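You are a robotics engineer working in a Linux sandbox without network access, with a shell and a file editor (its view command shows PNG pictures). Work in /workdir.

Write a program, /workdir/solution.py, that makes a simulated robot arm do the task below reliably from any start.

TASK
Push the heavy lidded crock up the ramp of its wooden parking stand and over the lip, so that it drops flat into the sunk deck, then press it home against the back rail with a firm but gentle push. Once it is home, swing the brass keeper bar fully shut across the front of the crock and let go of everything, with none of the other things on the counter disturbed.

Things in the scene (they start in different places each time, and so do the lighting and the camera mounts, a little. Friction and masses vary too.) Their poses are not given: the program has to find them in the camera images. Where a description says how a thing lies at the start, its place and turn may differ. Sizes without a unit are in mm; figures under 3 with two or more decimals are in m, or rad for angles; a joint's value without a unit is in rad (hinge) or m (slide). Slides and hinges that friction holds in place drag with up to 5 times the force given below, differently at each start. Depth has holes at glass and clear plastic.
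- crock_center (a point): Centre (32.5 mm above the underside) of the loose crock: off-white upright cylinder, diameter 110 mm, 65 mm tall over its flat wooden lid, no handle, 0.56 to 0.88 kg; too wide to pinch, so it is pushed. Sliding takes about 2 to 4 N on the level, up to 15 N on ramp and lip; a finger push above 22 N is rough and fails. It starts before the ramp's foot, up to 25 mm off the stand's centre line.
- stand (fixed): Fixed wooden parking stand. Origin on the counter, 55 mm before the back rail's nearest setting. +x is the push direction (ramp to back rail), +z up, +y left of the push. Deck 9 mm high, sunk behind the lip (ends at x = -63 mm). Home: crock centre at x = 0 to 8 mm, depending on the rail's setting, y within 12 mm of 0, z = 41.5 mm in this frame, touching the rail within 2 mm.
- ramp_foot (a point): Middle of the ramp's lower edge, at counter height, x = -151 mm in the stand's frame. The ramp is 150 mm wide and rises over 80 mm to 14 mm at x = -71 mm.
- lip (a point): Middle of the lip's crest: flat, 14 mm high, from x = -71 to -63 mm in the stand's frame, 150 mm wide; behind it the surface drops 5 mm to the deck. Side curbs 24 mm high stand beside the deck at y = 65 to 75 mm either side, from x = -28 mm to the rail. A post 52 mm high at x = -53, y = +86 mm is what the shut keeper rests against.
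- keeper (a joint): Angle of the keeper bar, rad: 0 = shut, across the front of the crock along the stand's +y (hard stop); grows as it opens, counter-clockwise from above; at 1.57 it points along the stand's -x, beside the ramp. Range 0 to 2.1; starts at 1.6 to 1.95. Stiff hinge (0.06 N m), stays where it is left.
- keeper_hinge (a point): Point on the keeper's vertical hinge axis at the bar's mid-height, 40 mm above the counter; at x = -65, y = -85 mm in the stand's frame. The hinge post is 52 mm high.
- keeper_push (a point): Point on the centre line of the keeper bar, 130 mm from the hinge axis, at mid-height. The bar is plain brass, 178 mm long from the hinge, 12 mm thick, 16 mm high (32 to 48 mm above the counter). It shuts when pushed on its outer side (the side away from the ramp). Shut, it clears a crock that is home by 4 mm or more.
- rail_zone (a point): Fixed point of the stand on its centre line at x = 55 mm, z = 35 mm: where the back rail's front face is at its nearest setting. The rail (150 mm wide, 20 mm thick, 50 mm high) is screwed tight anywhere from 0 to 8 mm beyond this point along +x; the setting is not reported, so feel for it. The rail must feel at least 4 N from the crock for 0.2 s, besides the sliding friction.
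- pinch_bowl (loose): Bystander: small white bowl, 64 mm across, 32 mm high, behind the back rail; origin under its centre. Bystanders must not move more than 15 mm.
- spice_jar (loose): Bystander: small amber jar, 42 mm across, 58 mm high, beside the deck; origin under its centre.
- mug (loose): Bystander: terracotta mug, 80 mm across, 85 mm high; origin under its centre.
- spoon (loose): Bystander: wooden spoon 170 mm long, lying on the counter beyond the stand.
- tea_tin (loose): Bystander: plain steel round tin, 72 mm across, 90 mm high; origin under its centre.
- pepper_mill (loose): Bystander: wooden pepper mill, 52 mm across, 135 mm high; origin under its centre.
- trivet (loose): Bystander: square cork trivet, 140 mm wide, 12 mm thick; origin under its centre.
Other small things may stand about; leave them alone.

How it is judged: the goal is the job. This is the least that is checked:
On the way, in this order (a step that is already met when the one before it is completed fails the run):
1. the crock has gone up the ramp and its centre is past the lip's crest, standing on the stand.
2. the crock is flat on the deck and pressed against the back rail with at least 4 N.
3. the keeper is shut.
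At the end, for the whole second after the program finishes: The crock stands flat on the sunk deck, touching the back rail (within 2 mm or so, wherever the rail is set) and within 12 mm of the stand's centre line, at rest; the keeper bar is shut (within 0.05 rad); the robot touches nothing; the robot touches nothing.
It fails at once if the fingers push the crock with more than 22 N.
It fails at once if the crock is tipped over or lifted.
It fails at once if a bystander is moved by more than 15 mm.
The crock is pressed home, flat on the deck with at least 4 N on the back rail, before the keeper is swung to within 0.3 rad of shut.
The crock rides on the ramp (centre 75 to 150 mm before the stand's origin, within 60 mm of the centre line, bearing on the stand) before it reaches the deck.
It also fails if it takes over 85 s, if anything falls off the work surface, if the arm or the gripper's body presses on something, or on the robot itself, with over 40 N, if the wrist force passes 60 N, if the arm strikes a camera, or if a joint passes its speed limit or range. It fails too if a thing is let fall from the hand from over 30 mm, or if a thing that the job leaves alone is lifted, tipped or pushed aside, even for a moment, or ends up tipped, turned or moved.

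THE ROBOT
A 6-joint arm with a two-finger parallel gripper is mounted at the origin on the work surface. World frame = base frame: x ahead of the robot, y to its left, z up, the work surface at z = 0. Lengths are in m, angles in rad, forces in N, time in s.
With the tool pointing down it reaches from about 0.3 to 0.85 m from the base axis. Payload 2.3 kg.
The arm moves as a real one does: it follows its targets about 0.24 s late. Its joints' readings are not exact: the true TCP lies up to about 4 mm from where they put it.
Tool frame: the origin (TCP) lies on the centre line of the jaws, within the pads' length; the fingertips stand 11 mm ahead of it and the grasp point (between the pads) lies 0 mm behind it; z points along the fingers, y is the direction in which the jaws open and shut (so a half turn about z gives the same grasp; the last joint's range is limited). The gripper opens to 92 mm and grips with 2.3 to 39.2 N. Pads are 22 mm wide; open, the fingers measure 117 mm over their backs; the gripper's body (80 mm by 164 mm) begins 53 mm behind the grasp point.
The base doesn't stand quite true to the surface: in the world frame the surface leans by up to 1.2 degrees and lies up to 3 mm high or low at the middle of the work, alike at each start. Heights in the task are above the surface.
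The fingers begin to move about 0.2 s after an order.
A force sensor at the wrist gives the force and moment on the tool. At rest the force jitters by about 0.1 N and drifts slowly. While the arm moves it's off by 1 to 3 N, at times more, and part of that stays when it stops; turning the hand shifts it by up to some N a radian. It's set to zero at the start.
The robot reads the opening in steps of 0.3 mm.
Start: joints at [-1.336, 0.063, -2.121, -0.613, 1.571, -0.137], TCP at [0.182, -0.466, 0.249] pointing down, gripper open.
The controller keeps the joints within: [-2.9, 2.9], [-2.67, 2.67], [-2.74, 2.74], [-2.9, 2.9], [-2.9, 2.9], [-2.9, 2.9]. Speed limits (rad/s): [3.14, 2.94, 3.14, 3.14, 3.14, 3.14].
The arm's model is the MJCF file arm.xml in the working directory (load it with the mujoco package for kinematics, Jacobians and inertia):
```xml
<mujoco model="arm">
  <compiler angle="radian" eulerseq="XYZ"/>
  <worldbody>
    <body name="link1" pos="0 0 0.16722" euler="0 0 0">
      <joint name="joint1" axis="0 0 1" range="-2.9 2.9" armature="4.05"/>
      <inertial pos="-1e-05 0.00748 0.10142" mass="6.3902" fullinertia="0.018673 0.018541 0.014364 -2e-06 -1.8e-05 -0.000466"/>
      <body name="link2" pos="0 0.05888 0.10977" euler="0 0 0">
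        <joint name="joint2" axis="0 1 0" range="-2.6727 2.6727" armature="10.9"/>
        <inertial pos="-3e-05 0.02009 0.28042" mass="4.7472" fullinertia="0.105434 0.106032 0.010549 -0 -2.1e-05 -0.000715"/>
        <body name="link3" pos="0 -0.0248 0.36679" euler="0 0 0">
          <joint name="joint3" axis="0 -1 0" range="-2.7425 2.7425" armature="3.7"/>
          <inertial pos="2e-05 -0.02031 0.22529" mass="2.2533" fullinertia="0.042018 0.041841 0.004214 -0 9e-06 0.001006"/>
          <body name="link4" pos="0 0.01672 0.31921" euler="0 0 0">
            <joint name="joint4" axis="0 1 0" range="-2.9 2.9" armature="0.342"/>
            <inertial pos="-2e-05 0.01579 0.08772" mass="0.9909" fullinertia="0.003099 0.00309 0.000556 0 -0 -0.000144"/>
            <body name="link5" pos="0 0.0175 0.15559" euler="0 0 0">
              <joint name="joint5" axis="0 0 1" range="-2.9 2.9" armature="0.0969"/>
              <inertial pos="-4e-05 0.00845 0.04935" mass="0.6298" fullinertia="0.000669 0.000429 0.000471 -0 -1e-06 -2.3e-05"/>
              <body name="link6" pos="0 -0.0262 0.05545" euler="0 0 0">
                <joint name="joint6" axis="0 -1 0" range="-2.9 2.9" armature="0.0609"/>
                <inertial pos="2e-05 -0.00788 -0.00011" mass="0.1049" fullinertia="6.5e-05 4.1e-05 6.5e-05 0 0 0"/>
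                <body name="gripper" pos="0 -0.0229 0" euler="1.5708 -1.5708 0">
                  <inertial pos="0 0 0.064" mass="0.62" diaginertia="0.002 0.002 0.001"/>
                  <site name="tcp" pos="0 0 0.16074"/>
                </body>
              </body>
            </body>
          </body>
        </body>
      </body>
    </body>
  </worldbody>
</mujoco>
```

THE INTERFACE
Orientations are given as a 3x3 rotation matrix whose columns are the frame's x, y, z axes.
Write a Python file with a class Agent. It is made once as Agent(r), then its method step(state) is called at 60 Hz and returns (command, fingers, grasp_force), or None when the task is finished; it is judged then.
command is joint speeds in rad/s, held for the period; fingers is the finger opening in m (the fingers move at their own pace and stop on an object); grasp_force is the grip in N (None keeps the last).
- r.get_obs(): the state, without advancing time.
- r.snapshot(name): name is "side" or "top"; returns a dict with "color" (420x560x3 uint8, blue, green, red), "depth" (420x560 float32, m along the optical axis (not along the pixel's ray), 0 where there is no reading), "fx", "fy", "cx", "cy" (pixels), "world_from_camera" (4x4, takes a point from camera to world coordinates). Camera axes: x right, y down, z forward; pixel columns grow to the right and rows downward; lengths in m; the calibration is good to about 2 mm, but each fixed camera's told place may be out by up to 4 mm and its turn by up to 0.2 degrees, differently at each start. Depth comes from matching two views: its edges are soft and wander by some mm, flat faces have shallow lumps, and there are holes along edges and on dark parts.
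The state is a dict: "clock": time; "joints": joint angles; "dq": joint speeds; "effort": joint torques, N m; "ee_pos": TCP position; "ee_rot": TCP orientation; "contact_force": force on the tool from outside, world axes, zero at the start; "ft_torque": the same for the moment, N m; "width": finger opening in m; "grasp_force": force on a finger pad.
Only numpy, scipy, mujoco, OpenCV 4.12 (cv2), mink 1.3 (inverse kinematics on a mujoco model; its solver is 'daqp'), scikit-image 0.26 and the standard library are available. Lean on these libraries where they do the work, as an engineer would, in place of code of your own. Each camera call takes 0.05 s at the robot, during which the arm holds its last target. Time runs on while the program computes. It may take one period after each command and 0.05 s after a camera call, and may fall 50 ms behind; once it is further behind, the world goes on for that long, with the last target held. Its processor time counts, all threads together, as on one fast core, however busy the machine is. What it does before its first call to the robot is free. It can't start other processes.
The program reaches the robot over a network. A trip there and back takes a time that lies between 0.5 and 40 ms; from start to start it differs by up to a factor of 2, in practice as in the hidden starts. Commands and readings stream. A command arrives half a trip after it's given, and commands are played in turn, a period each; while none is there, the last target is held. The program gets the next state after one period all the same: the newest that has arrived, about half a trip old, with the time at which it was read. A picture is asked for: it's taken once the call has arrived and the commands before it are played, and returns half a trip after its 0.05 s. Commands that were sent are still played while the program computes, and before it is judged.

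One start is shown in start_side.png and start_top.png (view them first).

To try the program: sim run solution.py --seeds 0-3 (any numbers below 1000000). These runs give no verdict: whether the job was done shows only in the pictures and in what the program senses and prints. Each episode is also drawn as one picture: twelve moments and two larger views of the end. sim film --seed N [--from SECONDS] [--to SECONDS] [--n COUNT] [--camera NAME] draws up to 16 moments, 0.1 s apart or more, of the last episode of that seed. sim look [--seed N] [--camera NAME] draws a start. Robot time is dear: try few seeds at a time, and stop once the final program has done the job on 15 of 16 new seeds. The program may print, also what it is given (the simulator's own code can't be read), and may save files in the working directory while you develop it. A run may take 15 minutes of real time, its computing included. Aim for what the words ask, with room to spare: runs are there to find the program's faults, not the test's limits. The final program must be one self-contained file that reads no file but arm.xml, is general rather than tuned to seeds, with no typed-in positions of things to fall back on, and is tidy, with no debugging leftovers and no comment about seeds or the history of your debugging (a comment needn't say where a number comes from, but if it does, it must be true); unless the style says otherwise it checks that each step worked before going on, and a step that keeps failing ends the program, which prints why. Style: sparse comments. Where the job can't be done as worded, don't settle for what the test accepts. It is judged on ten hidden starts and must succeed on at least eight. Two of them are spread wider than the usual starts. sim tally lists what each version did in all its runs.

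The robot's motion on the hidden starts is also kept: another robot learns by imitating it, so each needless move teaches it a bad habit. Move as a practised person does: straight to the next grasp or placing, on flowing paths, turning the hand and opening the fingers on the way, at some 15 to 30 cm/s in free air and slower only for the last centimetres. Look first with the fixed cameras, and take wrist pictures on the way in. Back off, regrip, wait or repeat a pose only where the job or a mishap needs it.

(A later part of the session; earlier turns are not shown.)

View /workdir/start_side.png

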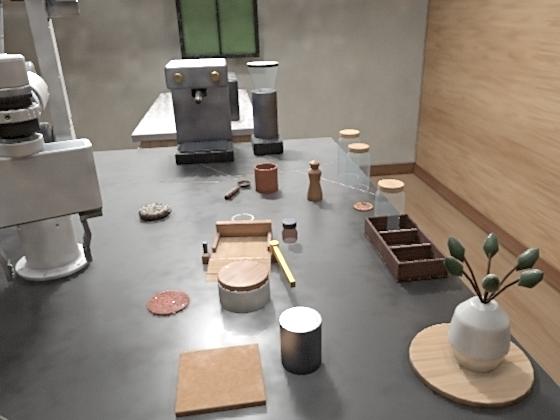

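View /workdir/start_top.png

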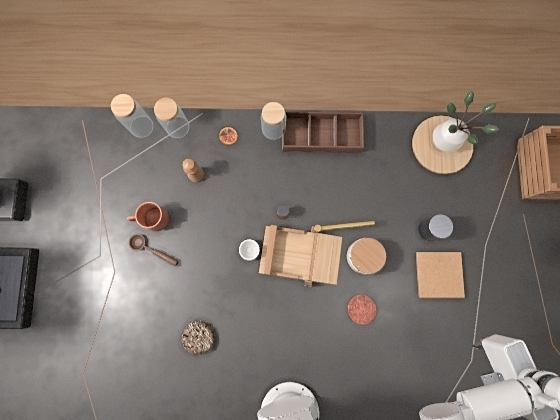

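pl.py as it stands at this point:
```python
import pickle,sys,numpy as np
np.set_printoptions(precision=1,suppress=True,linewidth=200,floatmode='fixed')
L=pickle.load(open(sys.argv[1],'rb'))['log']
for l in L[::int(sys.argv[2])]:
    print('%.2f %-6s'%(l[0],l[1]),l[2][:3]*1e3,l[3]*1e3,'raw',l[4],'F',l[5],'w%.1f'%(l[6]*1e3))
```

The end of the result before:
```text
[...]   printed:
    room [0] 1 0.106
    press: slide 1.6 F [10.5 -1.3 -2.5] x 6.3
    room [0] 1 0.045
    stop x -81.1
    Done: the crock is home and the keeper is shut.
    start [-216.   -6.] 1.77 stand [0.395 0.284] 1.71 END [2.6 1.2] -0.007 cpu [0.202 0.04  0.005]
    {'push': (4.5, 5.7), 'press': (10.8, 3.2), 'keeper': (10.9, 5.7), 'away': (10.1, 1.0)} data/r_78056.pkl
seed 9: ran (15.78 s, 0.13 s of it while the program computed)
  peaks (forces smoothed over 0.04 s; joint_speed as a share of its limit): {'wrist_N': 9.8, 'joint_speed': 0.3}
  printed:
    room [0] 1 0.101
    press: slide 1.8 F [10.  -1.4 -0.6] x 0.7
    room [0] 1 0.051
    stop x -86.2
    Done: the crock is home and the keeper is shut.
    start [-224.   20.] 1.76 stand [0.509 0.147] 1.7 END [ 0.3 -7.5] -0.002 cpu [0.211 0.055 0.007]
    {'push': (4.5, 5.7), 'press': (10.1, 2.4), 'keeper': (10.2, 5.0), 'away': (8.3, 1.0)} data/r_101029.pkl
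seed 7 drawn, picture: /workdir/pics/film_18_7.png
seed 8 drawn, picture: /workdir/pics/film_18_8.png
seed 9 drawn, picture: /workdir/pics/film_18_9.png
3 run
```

```bash
cd /workdir; cat solution.py; python pl.py data/r_104050.pkl 4 | awk '$2=="press"' | tail -28
```

View /workdir/pics/film_18_9.png

```text
"""Push the crock up the ramp into its stand, press it home and shut the keeper."""
from collections import deque
from functools import cached_property
from itertools import product

import cv2
import mink
import mujoco
import numpy as np
from scipy import ndimage
from scipy.interpolate import BSpline, interp1d
from scipy.optimize import least_squares
from scipy.spatial.transform import Rotation

cv2.setNumThreads(1)
DT = 1 / 60

# Geometry in the stand's frame, m.
CROCK_R, CROCK_H = 0.055, 0.065
FOOT_X, CREST_X, LIP_END_X = -0.151, -0.071, -0.063
LIP_Z, DECK_Z, HALF_WIDTH = 0.014, 0.009, 0.075
RAIL_X, RAIL_PLAY = 0.055, 0.008
HINGE = np.array([-0.065, -0.085])
BAR_LENGTH, BAR_HALF, BAR_TOP = 0.178, 0.006, 0.048

# Hand poses are 6-vectors in the stand's frame: TCP position and the rotation vector from TOOL_DOWN.
TOOL_DOWN = np.diag([-1.0, 1.0, -1.0])
TIP, PAD_HALF, FINGER_THICK = 0.011, 0.011, 0.0125
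BODY_HALF, BODY_BACK = (0.040, 0.082), 0.053
LEAN = np.radians(15)  # more than the ramp's slope, so that only the fingertips touch the crock
TIP_AHEAD = TIP * np.sin(LEAN) + PAD_HALF * np.cos(LEAN)
TIP_BELOW = TIP * np.cos(LEAN) - PAD_HALF * np.sin(LEAN)
FORK = 0.050  # finger opening that cradles the crock
PUSH_HEIGHT = 0.019  # above the crock's underside
FORK_AHEAD = TIP_AHEAD + np.sqrt(CROCK_R ** 2 - (FORK / 2) ** 2)  # from the TCP to the crock's centre
SWEEP_Z, HOP_Z = 0.038, 0.090
ROOM = 0.025  # wanted between the hand and bystanders
DOUBT = 0.008  # camera and arm errors together
LEEWAY = 0.014  # a stop felt further than this from its place is something else

FREE_SPEED, SWEEP_SPEED, PUSH_SPEED, FEEL_SPEED, ACCEL = 0.28, 0.15, 0.08, 0.007, 0.7
LAG, STIFFNESS = 0.25, 6000.0  # of the arm: s, N/m
PRESS_FORCE, STOP_FORCE = 9.0, 3.0  # on top of the sliding friction and the hinge's drag
JAM_FORCE, GRIP = 18.0, 35.0
TRIES = 3

# Height map of the counter within reach.
CELL = 0.008
MAP_X = np.arange(0.15, 0.98, CELL)
MAP_Y = np.arange(-0.60, 0.60, CELL)


class Failure(Exception):
    """Ends the job."""


class Mishap(Exception):
    """Spoils one try at a step."""


def smoothstep(t):
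    t = np.clip(t, 0, 1)
    return t * t * (3 - 2 * t)


def pose(x, y, yaw):
    T = np.eye(4)
    T[:2, :2] = [[np.cos(yaw), -np.sin(yaw)], [np.sin(yaw), np.cos(yaw)]]
    T[:2, 3] = x, y
    return T


def apply(T, points):
    return np.asarray(points) @ T[:3, :3].T + T[:3, 3]


def at_height(xy, z):
    xy = np.asarray(xy)
    return np.concatenate([xy, np.broadcast_to(z, xy.shape[:-1])[..., None]], -1)


def bar_axes(angle):
    """Unit vectors along the keeper bar and out of its outer side."""
    s, c = np.sin(angle), np.cos(angle)
    return np.stack([-s, c], -1), np.stack([-c, -s], -1)


def counter_frame(plane):
    """World-from-counter transform for the plane z = a x + b y + c."""
    normal = np.array([-plane[0], -plane[1], 1.0])
    T = np.eye(4)
    T[:3, :3] = Rotation.align_vectors([normal], [[0, 0, 1]])[0].as_matrix()
    T[2, 3] = plane[2]
    return T


def stand_height(x, y):
    z = np.interp(x, [FOOT_X, CREST_X, LIP_END_X, LIP_END_X + 1e-4], [0, LIP_Z, LIP_Z, DECK_Z])
    rail = RAIL_X + RAIL_PLAY / 2
    z = np.where((x > -0.028) & (abs(y) > 0.065), 0.024, z)
    z = np.where(x > rail, 0.05, z)
    z = np.where((x > rail + 0.02) | (abs(y) > HALF_WIDTH), 0, z)
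    z = np.where(np.hypot(x - HINGE[0], y - HINGE[1]) < 0.010, 0.052, z)
    return np.where(np.hypot(x + 0.053, y - 0.086) < 0.006, 0.052, z)


class StandModel:
    """Blurred height of the stand, for matching against depth."""
    STEP, SPAN, MIDDLE, HALF = 0.002, 0.2, -0.035, (0.122, 0.095)

    def __init__(self):
        axis = np.arange(-self.SPAN, self.SPAN, self.STEP)
        self.grid = ndimage.gaussian_filter(stand_height(*np.meshgrid(axis, axis, indexing="ij")), 2)
        axis = np.arange(-18, 19) * CELL
        cells = at_height(np.stack(np.meshgrid(axis, axis, indexing="ij"), -1), 0.0)
        self.templates = []
        for yaw in np.radians(np.arange(0, 360, 5)):
            p = apply(pose(self.MIDDLE, 0, -yaw), cells)
            self.templates.append((yaw, self.height(p).astype(np.float32), self.covers(p).astype(np.float32)))

    def height(self, p):
        return ndimage.map_coordinates(self.grid, np.moveaxis(p[..., :2] + self.SPAN, -1, 0) / self.STEP, order=1)

    def covers(self, p):
        return (abs(p[..., 0] - self.MIDDLE) < self.HALF[0]) & (abs(p[..., 1]) < self.HALF[1])

    def match(self, view):
        """Rough x, y and yaw of the stand."""
        heights = np.clip(view.heights, 0, 0.07)
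        found = []
        for yaw, height, mask in self.templates:
            cost = cv2.matchTemplate(heights, height, cv2.TM_SQDIFF, mask=mask) / mask.sum()
            i, j = np.unravel_index(cost.argmin(), cost.shape)
            middle = pose(MAP_X[i + len(mask) // 2], MAP_Y[j + len(mask) // 2], yaw)
            found.append((cost[i, j], *apply(middle, [-self.MIDDLE, 0, 0])[:2], yaw))
        guess = min(found)[1:]
        near = view.points[self.covers(apply(np.linalg.inv(pose(*guess)), view.points))]
        return least_squares(lambda p: self.height(apply(np.linalg.inv(pose(*p)), near)) - near[:, 2], guess,
                             loss="soft_l1", f_scale=0.005, x_scale=[0.01, 0.01, 0.1], max_nfev=15).x


class View:
    """One picture, with its points given in the frame of the counter."""

    def __init__(self, shot, plane=None):
        self.focal = np.array([shot["fx"], shot["fy"]])
        self.centre = np.array([shot["cx"], shot["cy"]])
        colour = shot["color"].astype(np.float32)
        self.warmth = colour[..., 2] - colour[..., 0]
        v, u = np.nonzero(shot["depth"])
        rays = at_height((np.c_[u, v] - self.centre) / self.focal, 1.0)
        points = apply(shot["world_from_camera"], rays * shot["depth"][v, u, None])
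        points = points[(points[:, 0] > MAP_X[0]) & (points[:, 0] < MAP_X[-1])
                        & (abs(points[:, 1]) < MAP_Y[-1]) & (points[:, 2] > -0.03)]
        self.plane = self.fit_plane(points[::5]) if plane is None else plane
        level = np.linalg.inv(counter_frame(self.plane))
        self.points = apply(level, points)
        self.from_counter = np.linalg.inv(level @ shot["world_from_camera"])

    @staticmethod
    def fit_plane(points):
        A, z = at_height(points[:, :2], 1.0), points[:, 2]
        keep = abs(z) < 0.02
        if keep.sum() < 500:
            raise Failure("the counter is not in view")
        for band in (0.010, 0.005, 0.003, 0.003, 0.003):
            plane = np.linalg.lstsq(A[keep], z[keep], rcond=None)[0]
            keep = abs(z - A @ plane) < band
        return plane

    def project(self, points):
        p = apply(self.from_counter, points)
        return p[..., :2] / p[..., 2:] * self.focal + self.centre

    def sample(self, pixels):
        return ndimage.map_coordinates(self.warmth, [pixels[..., 1], pixels[..., 0]], order=1)

    @cached_property
    def heights(self):
        bins = [np.append(axis, axis[-1] + CELL) - CELL / 2 for axis in (MAP_X, MAP_Y)]
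        x, y, z = self.points.T
        count = np.histogram2d(x, y, bins)[0]
        return (np.histogram2d(x, y, bins, weights=z)[0] / np.maximum(count, 1)).astype(np.float32)

    def fit_outline(self, outline, guess):
        """Fit outline(parameters) -> (points, outward normals) to the edges of wood or brass.

        Returns the parameters and the share of the outline that lies on such an edge."""
        params = np.array(guess, float)
        for reach in (4.0, 2.5, 2.0):
            points, outward = outline(params)
            pixels = self.project(points)
            tangent = self.project(points + 1e-3 * np.cross([0, 0, 1], outward)) - pixels
            normal = np.c_[tangent[:, 1], -tangent[:, 0]] / np.linalg.norm(tangent, axis=1)[:, None]
            normal *= np.sign(np.sum(normal * (self.project(points + 1e-3 * outward) - pixels), 1))[:, None]
            steps = np.arange(-reach, reach + 0.01, 0.25)
            profile = self.sample(pixels[:, None] + steps[:, None] * normal[:, None])
            fall = -ndimage.gaussian_filter1d(profile, 2.5, axis=1, order=1, mode="nearest") / 0.25
            best = fall.argmax(1)
            good = (fall.max(1) > 5) & (best > 0) & (best < len(steps) - 1)
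            if good.sum() < 8:
                return params, 0.0
            edge = pixels + steps[best, None] * normal

            def misfit(p):
                return np.sum((self.project(outline(p)[0]) - edge) * normal, 1)[good]

            fit = least_squares(misfit, params, loss="cauchy", f_scale=0.4, x_scale="jac", max_nfev=12)
            params = fit.x
        return params, np.sum(abs(fit.fun) < 0.8) / len(good)


def find_stand(view, model):
    guess = model.match(view)
    x = np.arange(FOOT_X + 0.004, CREST_X - 0.008, 0.003)
    y = np.arange(-0.070, 0.071, 0.004)
    parts = [(np.c_[0 * y + FOOT_X, y, 0 * y], [-1, 0, 0])]
    eye = apply(np.linalg.inv(view.from_counter @ pose(*guess)), [0, 0, 0])
    for side in (-1, 1):
        hidden = side * eye[1] < HALF_WIDTH
        ramp = np.c_[x, 0 * x + side * HALF_WIDTH, stand_height(x, 0) * hidden]
        curb = np.c_[x + 0.123, ramp[:, 1], 0 * x + 0.024 * hidden]
        parts += [(ramp, [0, side, 0]), (curb, [0, side, 0])]
    points = np.vstack([p for p, _ in parts])
    outward = np.vstack([np.tile(n, (len(p), 1)) for p, n in parts])

    def outline(p):
        T = pose(*p)
        return apply(T, points), outward @ T[:3, :3].T

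    params, support = view.fit_outline(outline, guess)
    if support < 0.5:
        raise Failure("cannot find the stand")
    return params


def find_crock(view, stand):
    """Centre of the crock's lid in the stand's frame, or None."""
    axis = np.arange(-10, 11) * CELL
    radius = np.hypot(*np.meshgrid(axis, axis))
    disc, rim = radius < CROCK_R - 0.005, (radius > CROCK_R + 0.008) & (radius < CROCK_R + 0.024)
    lid_high = (view.heights > CROCK_H - 0.008) & (view.heights < CROCK_H + LIP_Z + 0.016)
    score = cv2.filter2D(lid_high.astype(np.float32), -1, disc / disc.sum() - rim / rim.sum())
    cells = apply(np.linalg.inv(stand), at_height(np.stack(np.meshgrid(MAP_X, MAP_Y, indexing="ij"), -1), 0.0))
    score[(abs(cells[..., 1]) > 0.08) | (cells[..., 0] > 0.03) | (cells[..., 0] < -0.4)] = 0
    if score.max() < 0.65:
        return None
    centre = cells[np.unravel_index(score.argmax(), score.shape)][:2]
    p = apply(np.linalg.inv(stand), view.points[view.points[:, 2] > CROCK_H - 0.008])
    for _ in range(4):
        lid = p[np.linalg.norm(p[:, :2] - centre, axis=1) < CROCK_R + 0.005]
        centre, top = lid[:, :2].mean(0), np.median(lid[:, 2])
    turn = np.linspace(0, 2 * np.pi, 90, endpoint=False)
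    ring = np.c_[np.cos(turn), np.sin(turn), 0 * turn]

    def outline(c):
        return apply(stand, c[2] * ring + [c[0], c[1], top]), ring @ stand[:3, :3].T

    c, support = view.fit_outline(outline, [*centre, CROCK_R - 0.001])
    return c[:2] if support > 0.4 and abs(c[2] - CROCK_R) < 0.005 else centre


def find_keeper(view, stand):
    """Angle of the keeper bar, or None."""
    p = apply(np.linalg.inv(stand), view.points)
    p = p[(p[:, 2] > 0.028) & (p[:, 2] < 0.056), :2] - HINGE
    p = p[np.linalg.norm(p, axis=1) < BAR_LENGTH]
    angles = np.arange(-0.05, 2.2, 0.02)
    along, across = (axis @ p.T for axis in bar_axes(angles))
    radii = np.arange(0.03, BAR_LENGTH, 0.01)
    on_bar = [a[abs(c) < 0.008] for a, c in zip(along, across)]
    score = [np.minimum(np.histogram(a, radii)[0], 10).sum() for a in on_bar]
    guess = angles[ndimage.gaussian_filter1d(np.array(score, float), 1).argmax()]
    if max(score) < 40:
        return None
    radius = np.tile(np.arange(0.03, BAR_LENGTH - 0.005, 0.004), 2)[:, None]
    side = np.repeat([-1, 1], len(radius) // 2)[:, None]

    def outline(a):
        along, across = bar_axes(a[0])
        points = at_height(HINGE + radius * along + side * BAR_HALF * across, BAR_TOP - 0.004)
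        return apply(stand, points), at_height(side * across, 0.0) @ stand[:3, :3].T

    angle, support = view.fit_outline(outline, [guess])
    return angle[0] if support > 0.3 else guess


def hand_pose(position, yaw=0.0):
    position = np.asarray(position, float)
    yaw = np.broadcast_to(yaw, position.shape[:-1])
    turn = Rotation.from_euler("yz", np.stack([0 * yaw - LEAN, yaw], -1))
    return np.concatenate([position, turn.as_rotvec()], -1)


def curve(*controls):
    degree = min(3, len(controls) - 1)
    knots = np.r_[[0] * degree, np.linspace(0, 1, len(controls) - degree + 1), [1] * degree]
    return BSpline(knots, np.array(controls), degree)(np.linspace(0, 1, 120))


def shifted(hand, x=0.0, y=0.0, z=0.0):
    return hand + [x, y, z, 0, 0, 0]


def clearance(path, opening, obstacles):
    """Least gap between the hand along a path and the tops of the obstacles."""
    path = path[::4]
    axes = Rotation.from_rotvec(path[:, 3:]).as_matrix()
    p = (obstacles - path[:, None, :3]) @ axes
    gaps = [1.0]
    for half, bottom in (([PAD_HALF, opening / 2 + FINGER_THICK], -TIP), (BODY_HALF, BODY_BACK)):
        outside = np.concatenate([abs(p[..., :2]) - half, bottom - p[..., 2:]], -1)
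        gaps.append(np.linalg.norm(np.maximum(outside, 0), axis=-1).min(initial=1.0))
    return min(gaps)


def roomiest(options, opening, obstacles):
    """The first (path, speed) option with ample room, or else the one with the most."""
    best, most = None, 0.0
    for option in options:
        room = clearance(option[0], opening, obstacles)
        if room > most:
            best, most = option, room
        if room > ROOM:
            break
    if best is None:
        raise Failure("no room for the hand between the things on the counter")
    return best


def pushing_poses(x, y):
    """Hand poses that keep the fingertips on one spot of a crock centred at x, y."""
    slope = LIP_Z / (CREST_X - FOOT_X)
    drop = LIP_END_X + CROCK_R
    stations = [FOOT_X - CROCK_R, FOOT_X + CROCK_R, CREST_X - 0.010, LIP_END_X + 0.005, drop - 0.014, drop - 0.002]
    rear = np.interp(x, stations, [0, 0, 0.003, LIP_Z + 0.002, LIP_Z, DECK_Z])
    tilt = np.interp(x, stations, [0, slope, slope, -0.05, -0.04, 0])
    z = ndimage.gaussian_filter1d(rear, 2, mode="nearest") + PUSH_HEIGHT + TIP_BELOW
    return hand_pose(np.c_[x - FORK_AHEAD - PUSH_HEIGHT * tilt, y, z])


def sweeping_poses(angle, radius, yaw):
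    """Hand poses that put the shut fingers against the bar's outer side."""
    along, outward = bar_axes(angle)
    skew = angle - yaw
    finger = np.hypot(TIP_AHEAD * np.cos(skew), FINGER_THICK * np.sin(skew)) + 0.002
    return hand_pose(at_height(HINGE + radius * along + (BAR_HALF + finger)[:, None] * outward, SWEEP_Z), yaw)


class Agent:
    def __init__(self, r):
        self.robot = r
        self.model = StandModel()
        self.arm = mink.Configuration(mujoco.MjModel.from_xml_path("arm.xml"))
        self.task = mink.FrameTask("tcp", "site", position_cost=1.0, orientation_cost=0.3)
        self.limits = [mink.ConfigurationLimit(self.arm.model),
                       mink.VelocityLimit(self.arm.model, {f"joint{i}": 2.0 for i in range(1, 7)})]
        self.state = r.get_obs()
        self.arm.update(self.state["joints"])
        self.opening = self.state["width"]
        self.raw_force = np.zeros(3)
        self.bias = np.zeros(3)
        self.recent = deque(maxlen=30)
        self.job = self.run()

    def step(self, state):
        self.state = state
        self.raw_force += 0.4 * (state["contact_force"] - self.raw_force)
        return next(self.job, None)

    @property
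    def force(self):
        """Force of the hand on its surroundings, in the stand's frame."""
        return (self.bias - self.raw_force) @ self.frame[:3, :3]

    @property
    def tcp(self):
        return (self.state["ee_pos"] - self.frame[:3, 3]) @ self.frame[:3, :3]

    def command(self, hand):
        self.hand = hand
        self.recent.append(self.force[0])
        T = np.eye(4)
        T[:3, :3], T[:3, 3] = Rotation.from_rotvec(hand[3:]).as_matrix() @ TOOL_DOWN, hand[:3]
        self.task.set_target(mink.SE3.from_matrix(self.frame @ T))
        speeds = mink.solve_ik(self.arm, [self.task], DT, "daqp", damping=1e-6, limits=self.limits)
        self.arm.integrate_inplace(speeds, DT)
        return speeds, self.opening, GRIP

    def hold(self, seconds):
        for _ in range(round(seconds / DT)):
            yield self.command(self.hand)

    def follow(self, path, speed, end_speed=0.0):
        """Commands along a path, within a speed limit for each of its points."""
        steps = np.diff(path, axis=0) * [1, 1, 1, 0.15, 0.15, 0.15]
        s = np.r_[0, np.cumsum(np.maximum(np.linalg.norm(steps, axis=1), 1e-9))]
        point = interp1d(s, path, axis=0)
        grid = np.linspace(0, s[-1], max(int(s[-1] / 0.001), 5))
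        heading = np.gradient(point(grid)[:, :3], grid, axis=0)
        bend = np.linalg.norm(ndimage.gaussian_filter1d(heading, 3, axis=0, order=1), axis=1) / grid[1]
        squared = np.minimum(np.interp(grid, s, np.broadcast_to(speed, s.shape)) ** 2, ACCEL / (bend + 1e-6))
        squared[-1] = end_speed ** 2
        braking = 2 * ACCEL * grid
        limit = np.sqrt(np.minimum.accumulate((squared + braking)[::-1])[::-1] - braking + 1e-5)
        done = v = 0.0
        while done < s[-1]:
            v = min(v + ACCEL * DT, np.interp(done, grid, limit))
            done = min(done + v * DT, s[-1])
            yield self.command(point(done))

    def run(self):
        try:
            self.survey()
            yield from self.persist(self.park_crock)
            yield from self.persist(self.shut_keeper)
            self.check_crock()
            print("Done: the crock is home and the keeper is shut.")
        except Failure as reason:
            print("Stopped:", reason)

    def persist(self, action):
        for _ in range(TRIES):
            try:
                return (yield from action())
            except Mishap as mishap:
                print("Mishap:", mishap)
                yield from self.withdraw()
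                self.look()
        raise Failure(f"{action.__name__} failed {TRIES} times")

    def survey(self):
        side, top = View(self.robot.snapshot("side")), View(self.robot.snapshot("top"))
        self.plane = top.plane
        self.stand = pose(*find_stand(top, self.model))
        self.frame = counter_frame((top.plane + side.plane) / 2) @ self.stand
        turn = self.frame[:3, :3].T @ self.state["ee_rot"] @ TOOL_DOWN
        self.hand = np.r_[self.tcp, Rotation.from_matrix(turn).as_rotvec()]
        self.crock, self.keeper = find_crock(top, self.stand), find_keeper(top, self.stand)
        if self.crock is None or self.keeper is None:
            raise Failure("cannot find the crock or the keeper")

        i, j = np.nonzero(top.heights > 0.009)
        p = apply(np.linalg.inv(self.stand), np.c_[MAP_X[i], MAP_Y[j], top.heights[i, j]])
        along, across = ((p[:, :2] - HINGE) @ axis for axis in bar_axes(self.keeper))
        is_keeper = (abs(across) < 0.02) & (along > -0.025) & (along < BAR_LENGTH + 0.015)
        is_robot = np.linalg.norm(p[:, :2] - self.tcp[:2], axis=1) < np.where(p[:, 2] > 0.18, 0.35, 0.12)
        is_stand = self.model.covers(p) & (p[:, 2] < 0.06)
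        to_crock = np.linalg.norm(p[:, :2] - self.crock, axis=1)
        is_crock = (to_crock < CROCK_R + 0.035) & (p[:, 2] < CROCK_H + 0.01)  # depth smears its rim
        self.obstacles = p[~(is_keeper | is_robot | is_stand | is_crock) & (to_crock < 0.4)]

    def look(self):
        """Update the crock and the keeper; either is None if the arm hides it."""
        view = View(self.robot.snapshot("top"), self.plane)
        self.crock, self.keeper = find_crock(view, self.stand), find_keeper(view, self.stand)

    def park_crock(self):
        if self.crock is None:
            raise Failure("lost sight of the crock")
        x0, y0 = self.crock
        x = np.arange(min(x0, 0) - 0.016, -DOUBT, 0.001)
        push = pushing_poses(x, y0 * (1 - smoothstep((x - x0) / max(-0.09 - x0, 0.05))))
        pace = np.minimum(np.interp(x, [x0, x0 + 0.015], [0.04, PUSH_SPEED]),
                          np.interp(x, [-DOUBT - 0.018, -DOUBT], [PUSH_SPEED, 0.015]))
        first = push[0]

        def option(back, rise):
            above = shifted(first, -back, 0, min(rise, self.hand[2] - first[2]))
            return curve(self.hand, above, shifted(first, -0.6 * back, 0, 0.004), first), FREE_SPEED

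        shapes = (0.06, 0.07), (0.04, 0.12), (0.025, 0.2), (0.01, 0.25)
        approach, speed = roomiest((option(*shape) for shape in shapes), FORK, self.obstacles)
        self.opening = FORK
        commands = self.follow(np.vstack([approach, push]), np.r_[np.full(len(approach), speed), pace], FEEL_SPEED)
        yield from self.guarded(commands, lambda: self.hand[0] < first[0] + 0.004, "the crock jammed on its way")
        yield from self.press_home()

    def guarded(self, commands, in_free_air, complaint):
        """Zero the force sensor on the way in, then watch it."""
        free = True
        for command in commands:
            yield command
            free = free and in_free_air()
            if free:
                self.bias += 0.1 * (self.raw_force - self.bias)
            if np.linalg.norm(self.force) > JAM_FORCE:
                raise Mishap(complaint)

    def press_home(self):
        sliding = np.clip(np.median(self.recent), 0, 6)
        on_its_way = deque(maxlen=round(LAG / DT))
        pressed = 0.0
        while pressed < 0.5:
            extra, advance = self.force[0] - sliding, FEEL_SPEED * DT
            if extra > 2.5:
                # Motion that the arm has yet to carry out counts as force to come.
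                advance = min(advance, 0.3 * ((PRESS_FORCE - extra) / STIFFNESS - sum(on_its_way)))
            on_its_way.append(advance)
            yield self.command(shifted(self.hand, advance))
            pressed = pressed + DT if extra > PRESS_FORCE - 2 else 0.0
            if self.tcp[0] + FORK_AHEAD > RAIL_PLAY + LEEWAY:
                raise Mishap("felt no rail behind the crock")
            if np.linalg.norm(self.force) > JAM_FORCE:
                raise Mishap("the crock jammed on the deck")
        if self.tcp[0] + FORK_AHEAD < -LEEWAY:
            raise Mishap("the crock stopped short of the rail")

    def shut_keeper(self):
        if self.keeper is None:
            raise Failure("lost sight of the keeper")
        here = self.hand

        def option(yaw, radius, back):
            angles = np.linspace(max(self.keeper, 0) + 0.018 / radius, DOUBT / radius, 150)
            sweep = sweeping_poses(angles, radius, yaw * (angles - angles[-1]) / (angles[0] - angles[-1]))
            first, outward = sweep[0], bar_axes(angles[0])[1]
            lift = [shifted(here, -0.02), shifted(here, -back, 0, HOP_Z - here[2])] if here[2] < HOP_Z else []
            hop = curve(here, *lift, shifted(first, *(0.010 * outward), HOP_Z - SWEEP_Z),
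                        shifted(first, *(0.012 * outward), 0.003), first)
            pace = np.minimum(np.interp(angles[0] - angles, [0.15, 0.35], [0.07, SWEEP_SPEED]),
                              np.interp(angles - angles[-1], [0, 0.22], [0.018, SWEEP_SPEED]))
            return np.vstack([hop, sweep]), np.r_[np.full(len(hop), FREE_SPEED), pace]

        shapes = product((0, 0.5, 1.0, 1.5), (0.13, 0.155, 0.10), (0.035, 0.09))
        path, speed = roomiest((option(*shape) for shape in shapes), 0, self.obstacles)
        commands = self.follow(path, speed, FEEL_SPEED)
        for command in commands:
            yield command
            if self.hand[0] < here[0] - 0.02 or self.hand[2] > HOP_Z:
                break
        self.opening = 0.0
        yield from self.guarded(commands, lambda: self.tcp[2] > BAR_TOP + 0.01 or self.state["width"] > 0.02,
                                "the keeper jammed on its way")
        while self.force[0] < np.median(self.recent) + STOP_FORCE:
            if self.hand[0] > path[-1, 0] + DOUBT + LEEWAY:
                raise Mishap("felt no stop behind the keeper")
            yield self.command(shifted(self.hand, FEEL_SPEED * DT))
        yield from self.withdraw()
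        self.look()
        if self.keeper is not None and self.keeper > 0.04:
            raise Mishap(f"the keeper is still {self.keeper:.2f} rad open")

    def withdraw(self):
        here = self.hand
        if here[2] < HOP_Z:
            yield from self.follow(curve(here, shifted(here, -0.03), shifted(here, -0.055, 0, 0.08)), FREE_SPEED)
            yield from self.hold(LAG)

    def check_crock(self):
        if self.crock is None:
            print("The crock is hidden from the camera; it was confirmed by touch only.")
        elif not -0.005 < self.crock[0] < RAIL_PLAY + 0.005 or abs(self.crock[1]) > 0.012:
            raise Failure(f"the crock is seen off its home, at {np.round(self.crock * 1000)} mm")
7.86 press  [-59.6   0.0  35.9] [-61.2  -0.7  36.6] raw [ 2.2  0.2 -0.1] F [ 2.5 -0.0  0.1] w50.0
7.92 press  [-59.1   0.0  35.9] [-60.7  -0.7  36.6] raw [ 2.4 -0.1  0.1] F [ 2.5 -0.1  0.0] w50.0
7.99 press  [-58.7   0.0  35.9] [-60.3  -0.7  36.6] raw [ 2.6 -0.1 -0.3] F [ 2.6 -0.2 -0.2] w50.0
8.06 press  [-58.2   0.0  35.9] [-59.8  -0.7  36.6] raw [ 2.3 -0.1 -0.1] F [ 2.6 -0.2 -0.1] w50.0
8.12 press  [-57.7   0.0  35.9] [-59.3  -0.7  36.6] raw [ 2.3 -0.1 -0.1] F [ 2.5 -0.2  0.0] w50.0
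8.19 press  [-57.3   0.0  35.9] [-58.9  -0.7  36.6] raw [ 2.4 -0.2  0.1] F [ 2.6 -0.3  0.1] w50.0
8.26 press  [-56.8   0.0  35.9] [-58.4  -0.7  36.6] raw [ 2.7  0.1 -0.0] F [ 2.8 -0.1  0.0] w50.0
8.32 press  [-56.3   0.0  35.9] [-57.9  -0.7  36.6] raw [ 2.6 -0.0  0.2] F [ 2.8 -0.2  0.1] w50.0
8.39 press  [-55.9   0.0  35.9] [-57.5  -0.6  36.6] raw [ 2.4 -0.1  0.1] F [ 2.7 -0.2  0.2] w50.0
8.46 press  [-55.4   0.0  35.9] [-57.0  -0.6  36.6] raw [2.5 0.2 0.0] F [ 2.6 -0.1  0.0] w50.0
8.53 press  [-54.9   0.0  35.9] [-56.5  -0.6  36.6] raw [ 2.4 -0.0 -0.1] F [ 2.6 -0.2 -0.1] w50.0
8.59 press  [-54.5   0.0  35.9] [-56.1  -0.6  36.6] raw [ 2.4  0.1 -0.2] F [ 2.6 -0.1 -0.1] w50.0
8.66 press  [-54.0   0.0  35.9] [-55.6  -0.6  36.6] raw [2.5 0.2 0.0] F [ 2.6 -0.0 -0.1] w50.0
8.72 press  [-53.5   0.0  35.9] [-55.1  -0.6  36.6] raw [ 2.5  0.2 -0.1] F [ 2.7 -0.0 -0.0] w50.0
8.79 press  [-53.1   0.0  35.9] [-54.7  -0.7  36.6] raw [ 3.1 -0.1 -0.2] F [ 3.0 -0.2 -0.1] w50.0
8.86 press  [-52.6   0.0  35.9] [-54.5  -0.7  36.5] raw [ 4.9 -0.2 -0.7] F [ 4.4 -0.3 -0.5] w50.0
8.93 press  [-53.1   0.0  35.9] [-54.3  -0.8  36.4] raw [ 6.7 -0.6 -1.3] F [ 6.2 -0.5 -1.1] w50.0
8.99 press  [-53.0   0.0  35.9] [-54.2  -0.8  36.4] raw [ 7.9 -0.8 -1.9] F [ 7.6 -0.8 -1.7] w50.0
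9.06 press  [-52.8   0.0  35.9] [-54.1  -0.9  36.4] raw [ 8.5 -1.0 -2.3] F [ 8.4 -1.1 -2.2] w50.0
9.12 press  [-52.4   0.0  35.9] [-54.1  -0.9  36.4] raw [ 8.8 -1.1 -2.3] F [ 8.8 -1.3 -2.3] w50.0
9.19 press  [-52.6   0.0  35.9] [-54.1  -0.9  36.3] raw [ 9.1 -1.2 -2.6] F [ 9.2 -1.3 -2.5] w50.0
9.26 press  [-52.7   0.0  35.9] [-54.0  -1.0  36.3] raw [10.0 -1.4 -2.8] F [ 9.9 -1.5 -2.8] w50.0
9.32 press  [-52.7   0.0  35.9] [-54.0  -1.0  36.3] raw [10.2 -1.5 -3.2] F [10.4 -1.7 -3.1] w50.0
9.39 press  [-52.5   0.0  35.9] [-54.0  -1.0  36.3] raw [10.3 -1.6 -3.2] F [10.5 -1.8 -3.2] w50.0
9.46 press  [-52.4   0.0  35.9] [-54.0  -1.0  36.3] raw [10.4 -1.5 -3.1] F [10.6 -1.7 -3.1] w50.0
9.53 press  [-52.5   0.0  35.9] [-54.0  -1.0  36.3] raw [10.4 -1.7 -3.1] F [10.6 -1.8 -3.2] w50.0
9.59 press  [-52.6   0.0  35.9] [-54.0  -1.0  36.3] raw [10.5 -1.5 -3.2] F [10.7 -1.7 -3.2] w50.0
9.66 press  [-52.5   0.0  35.9] [-54.0  -1.0  36.3] raw [10.8 -1.9 -3.3] F [10.9 -2.0 -3.3] w50.0
```

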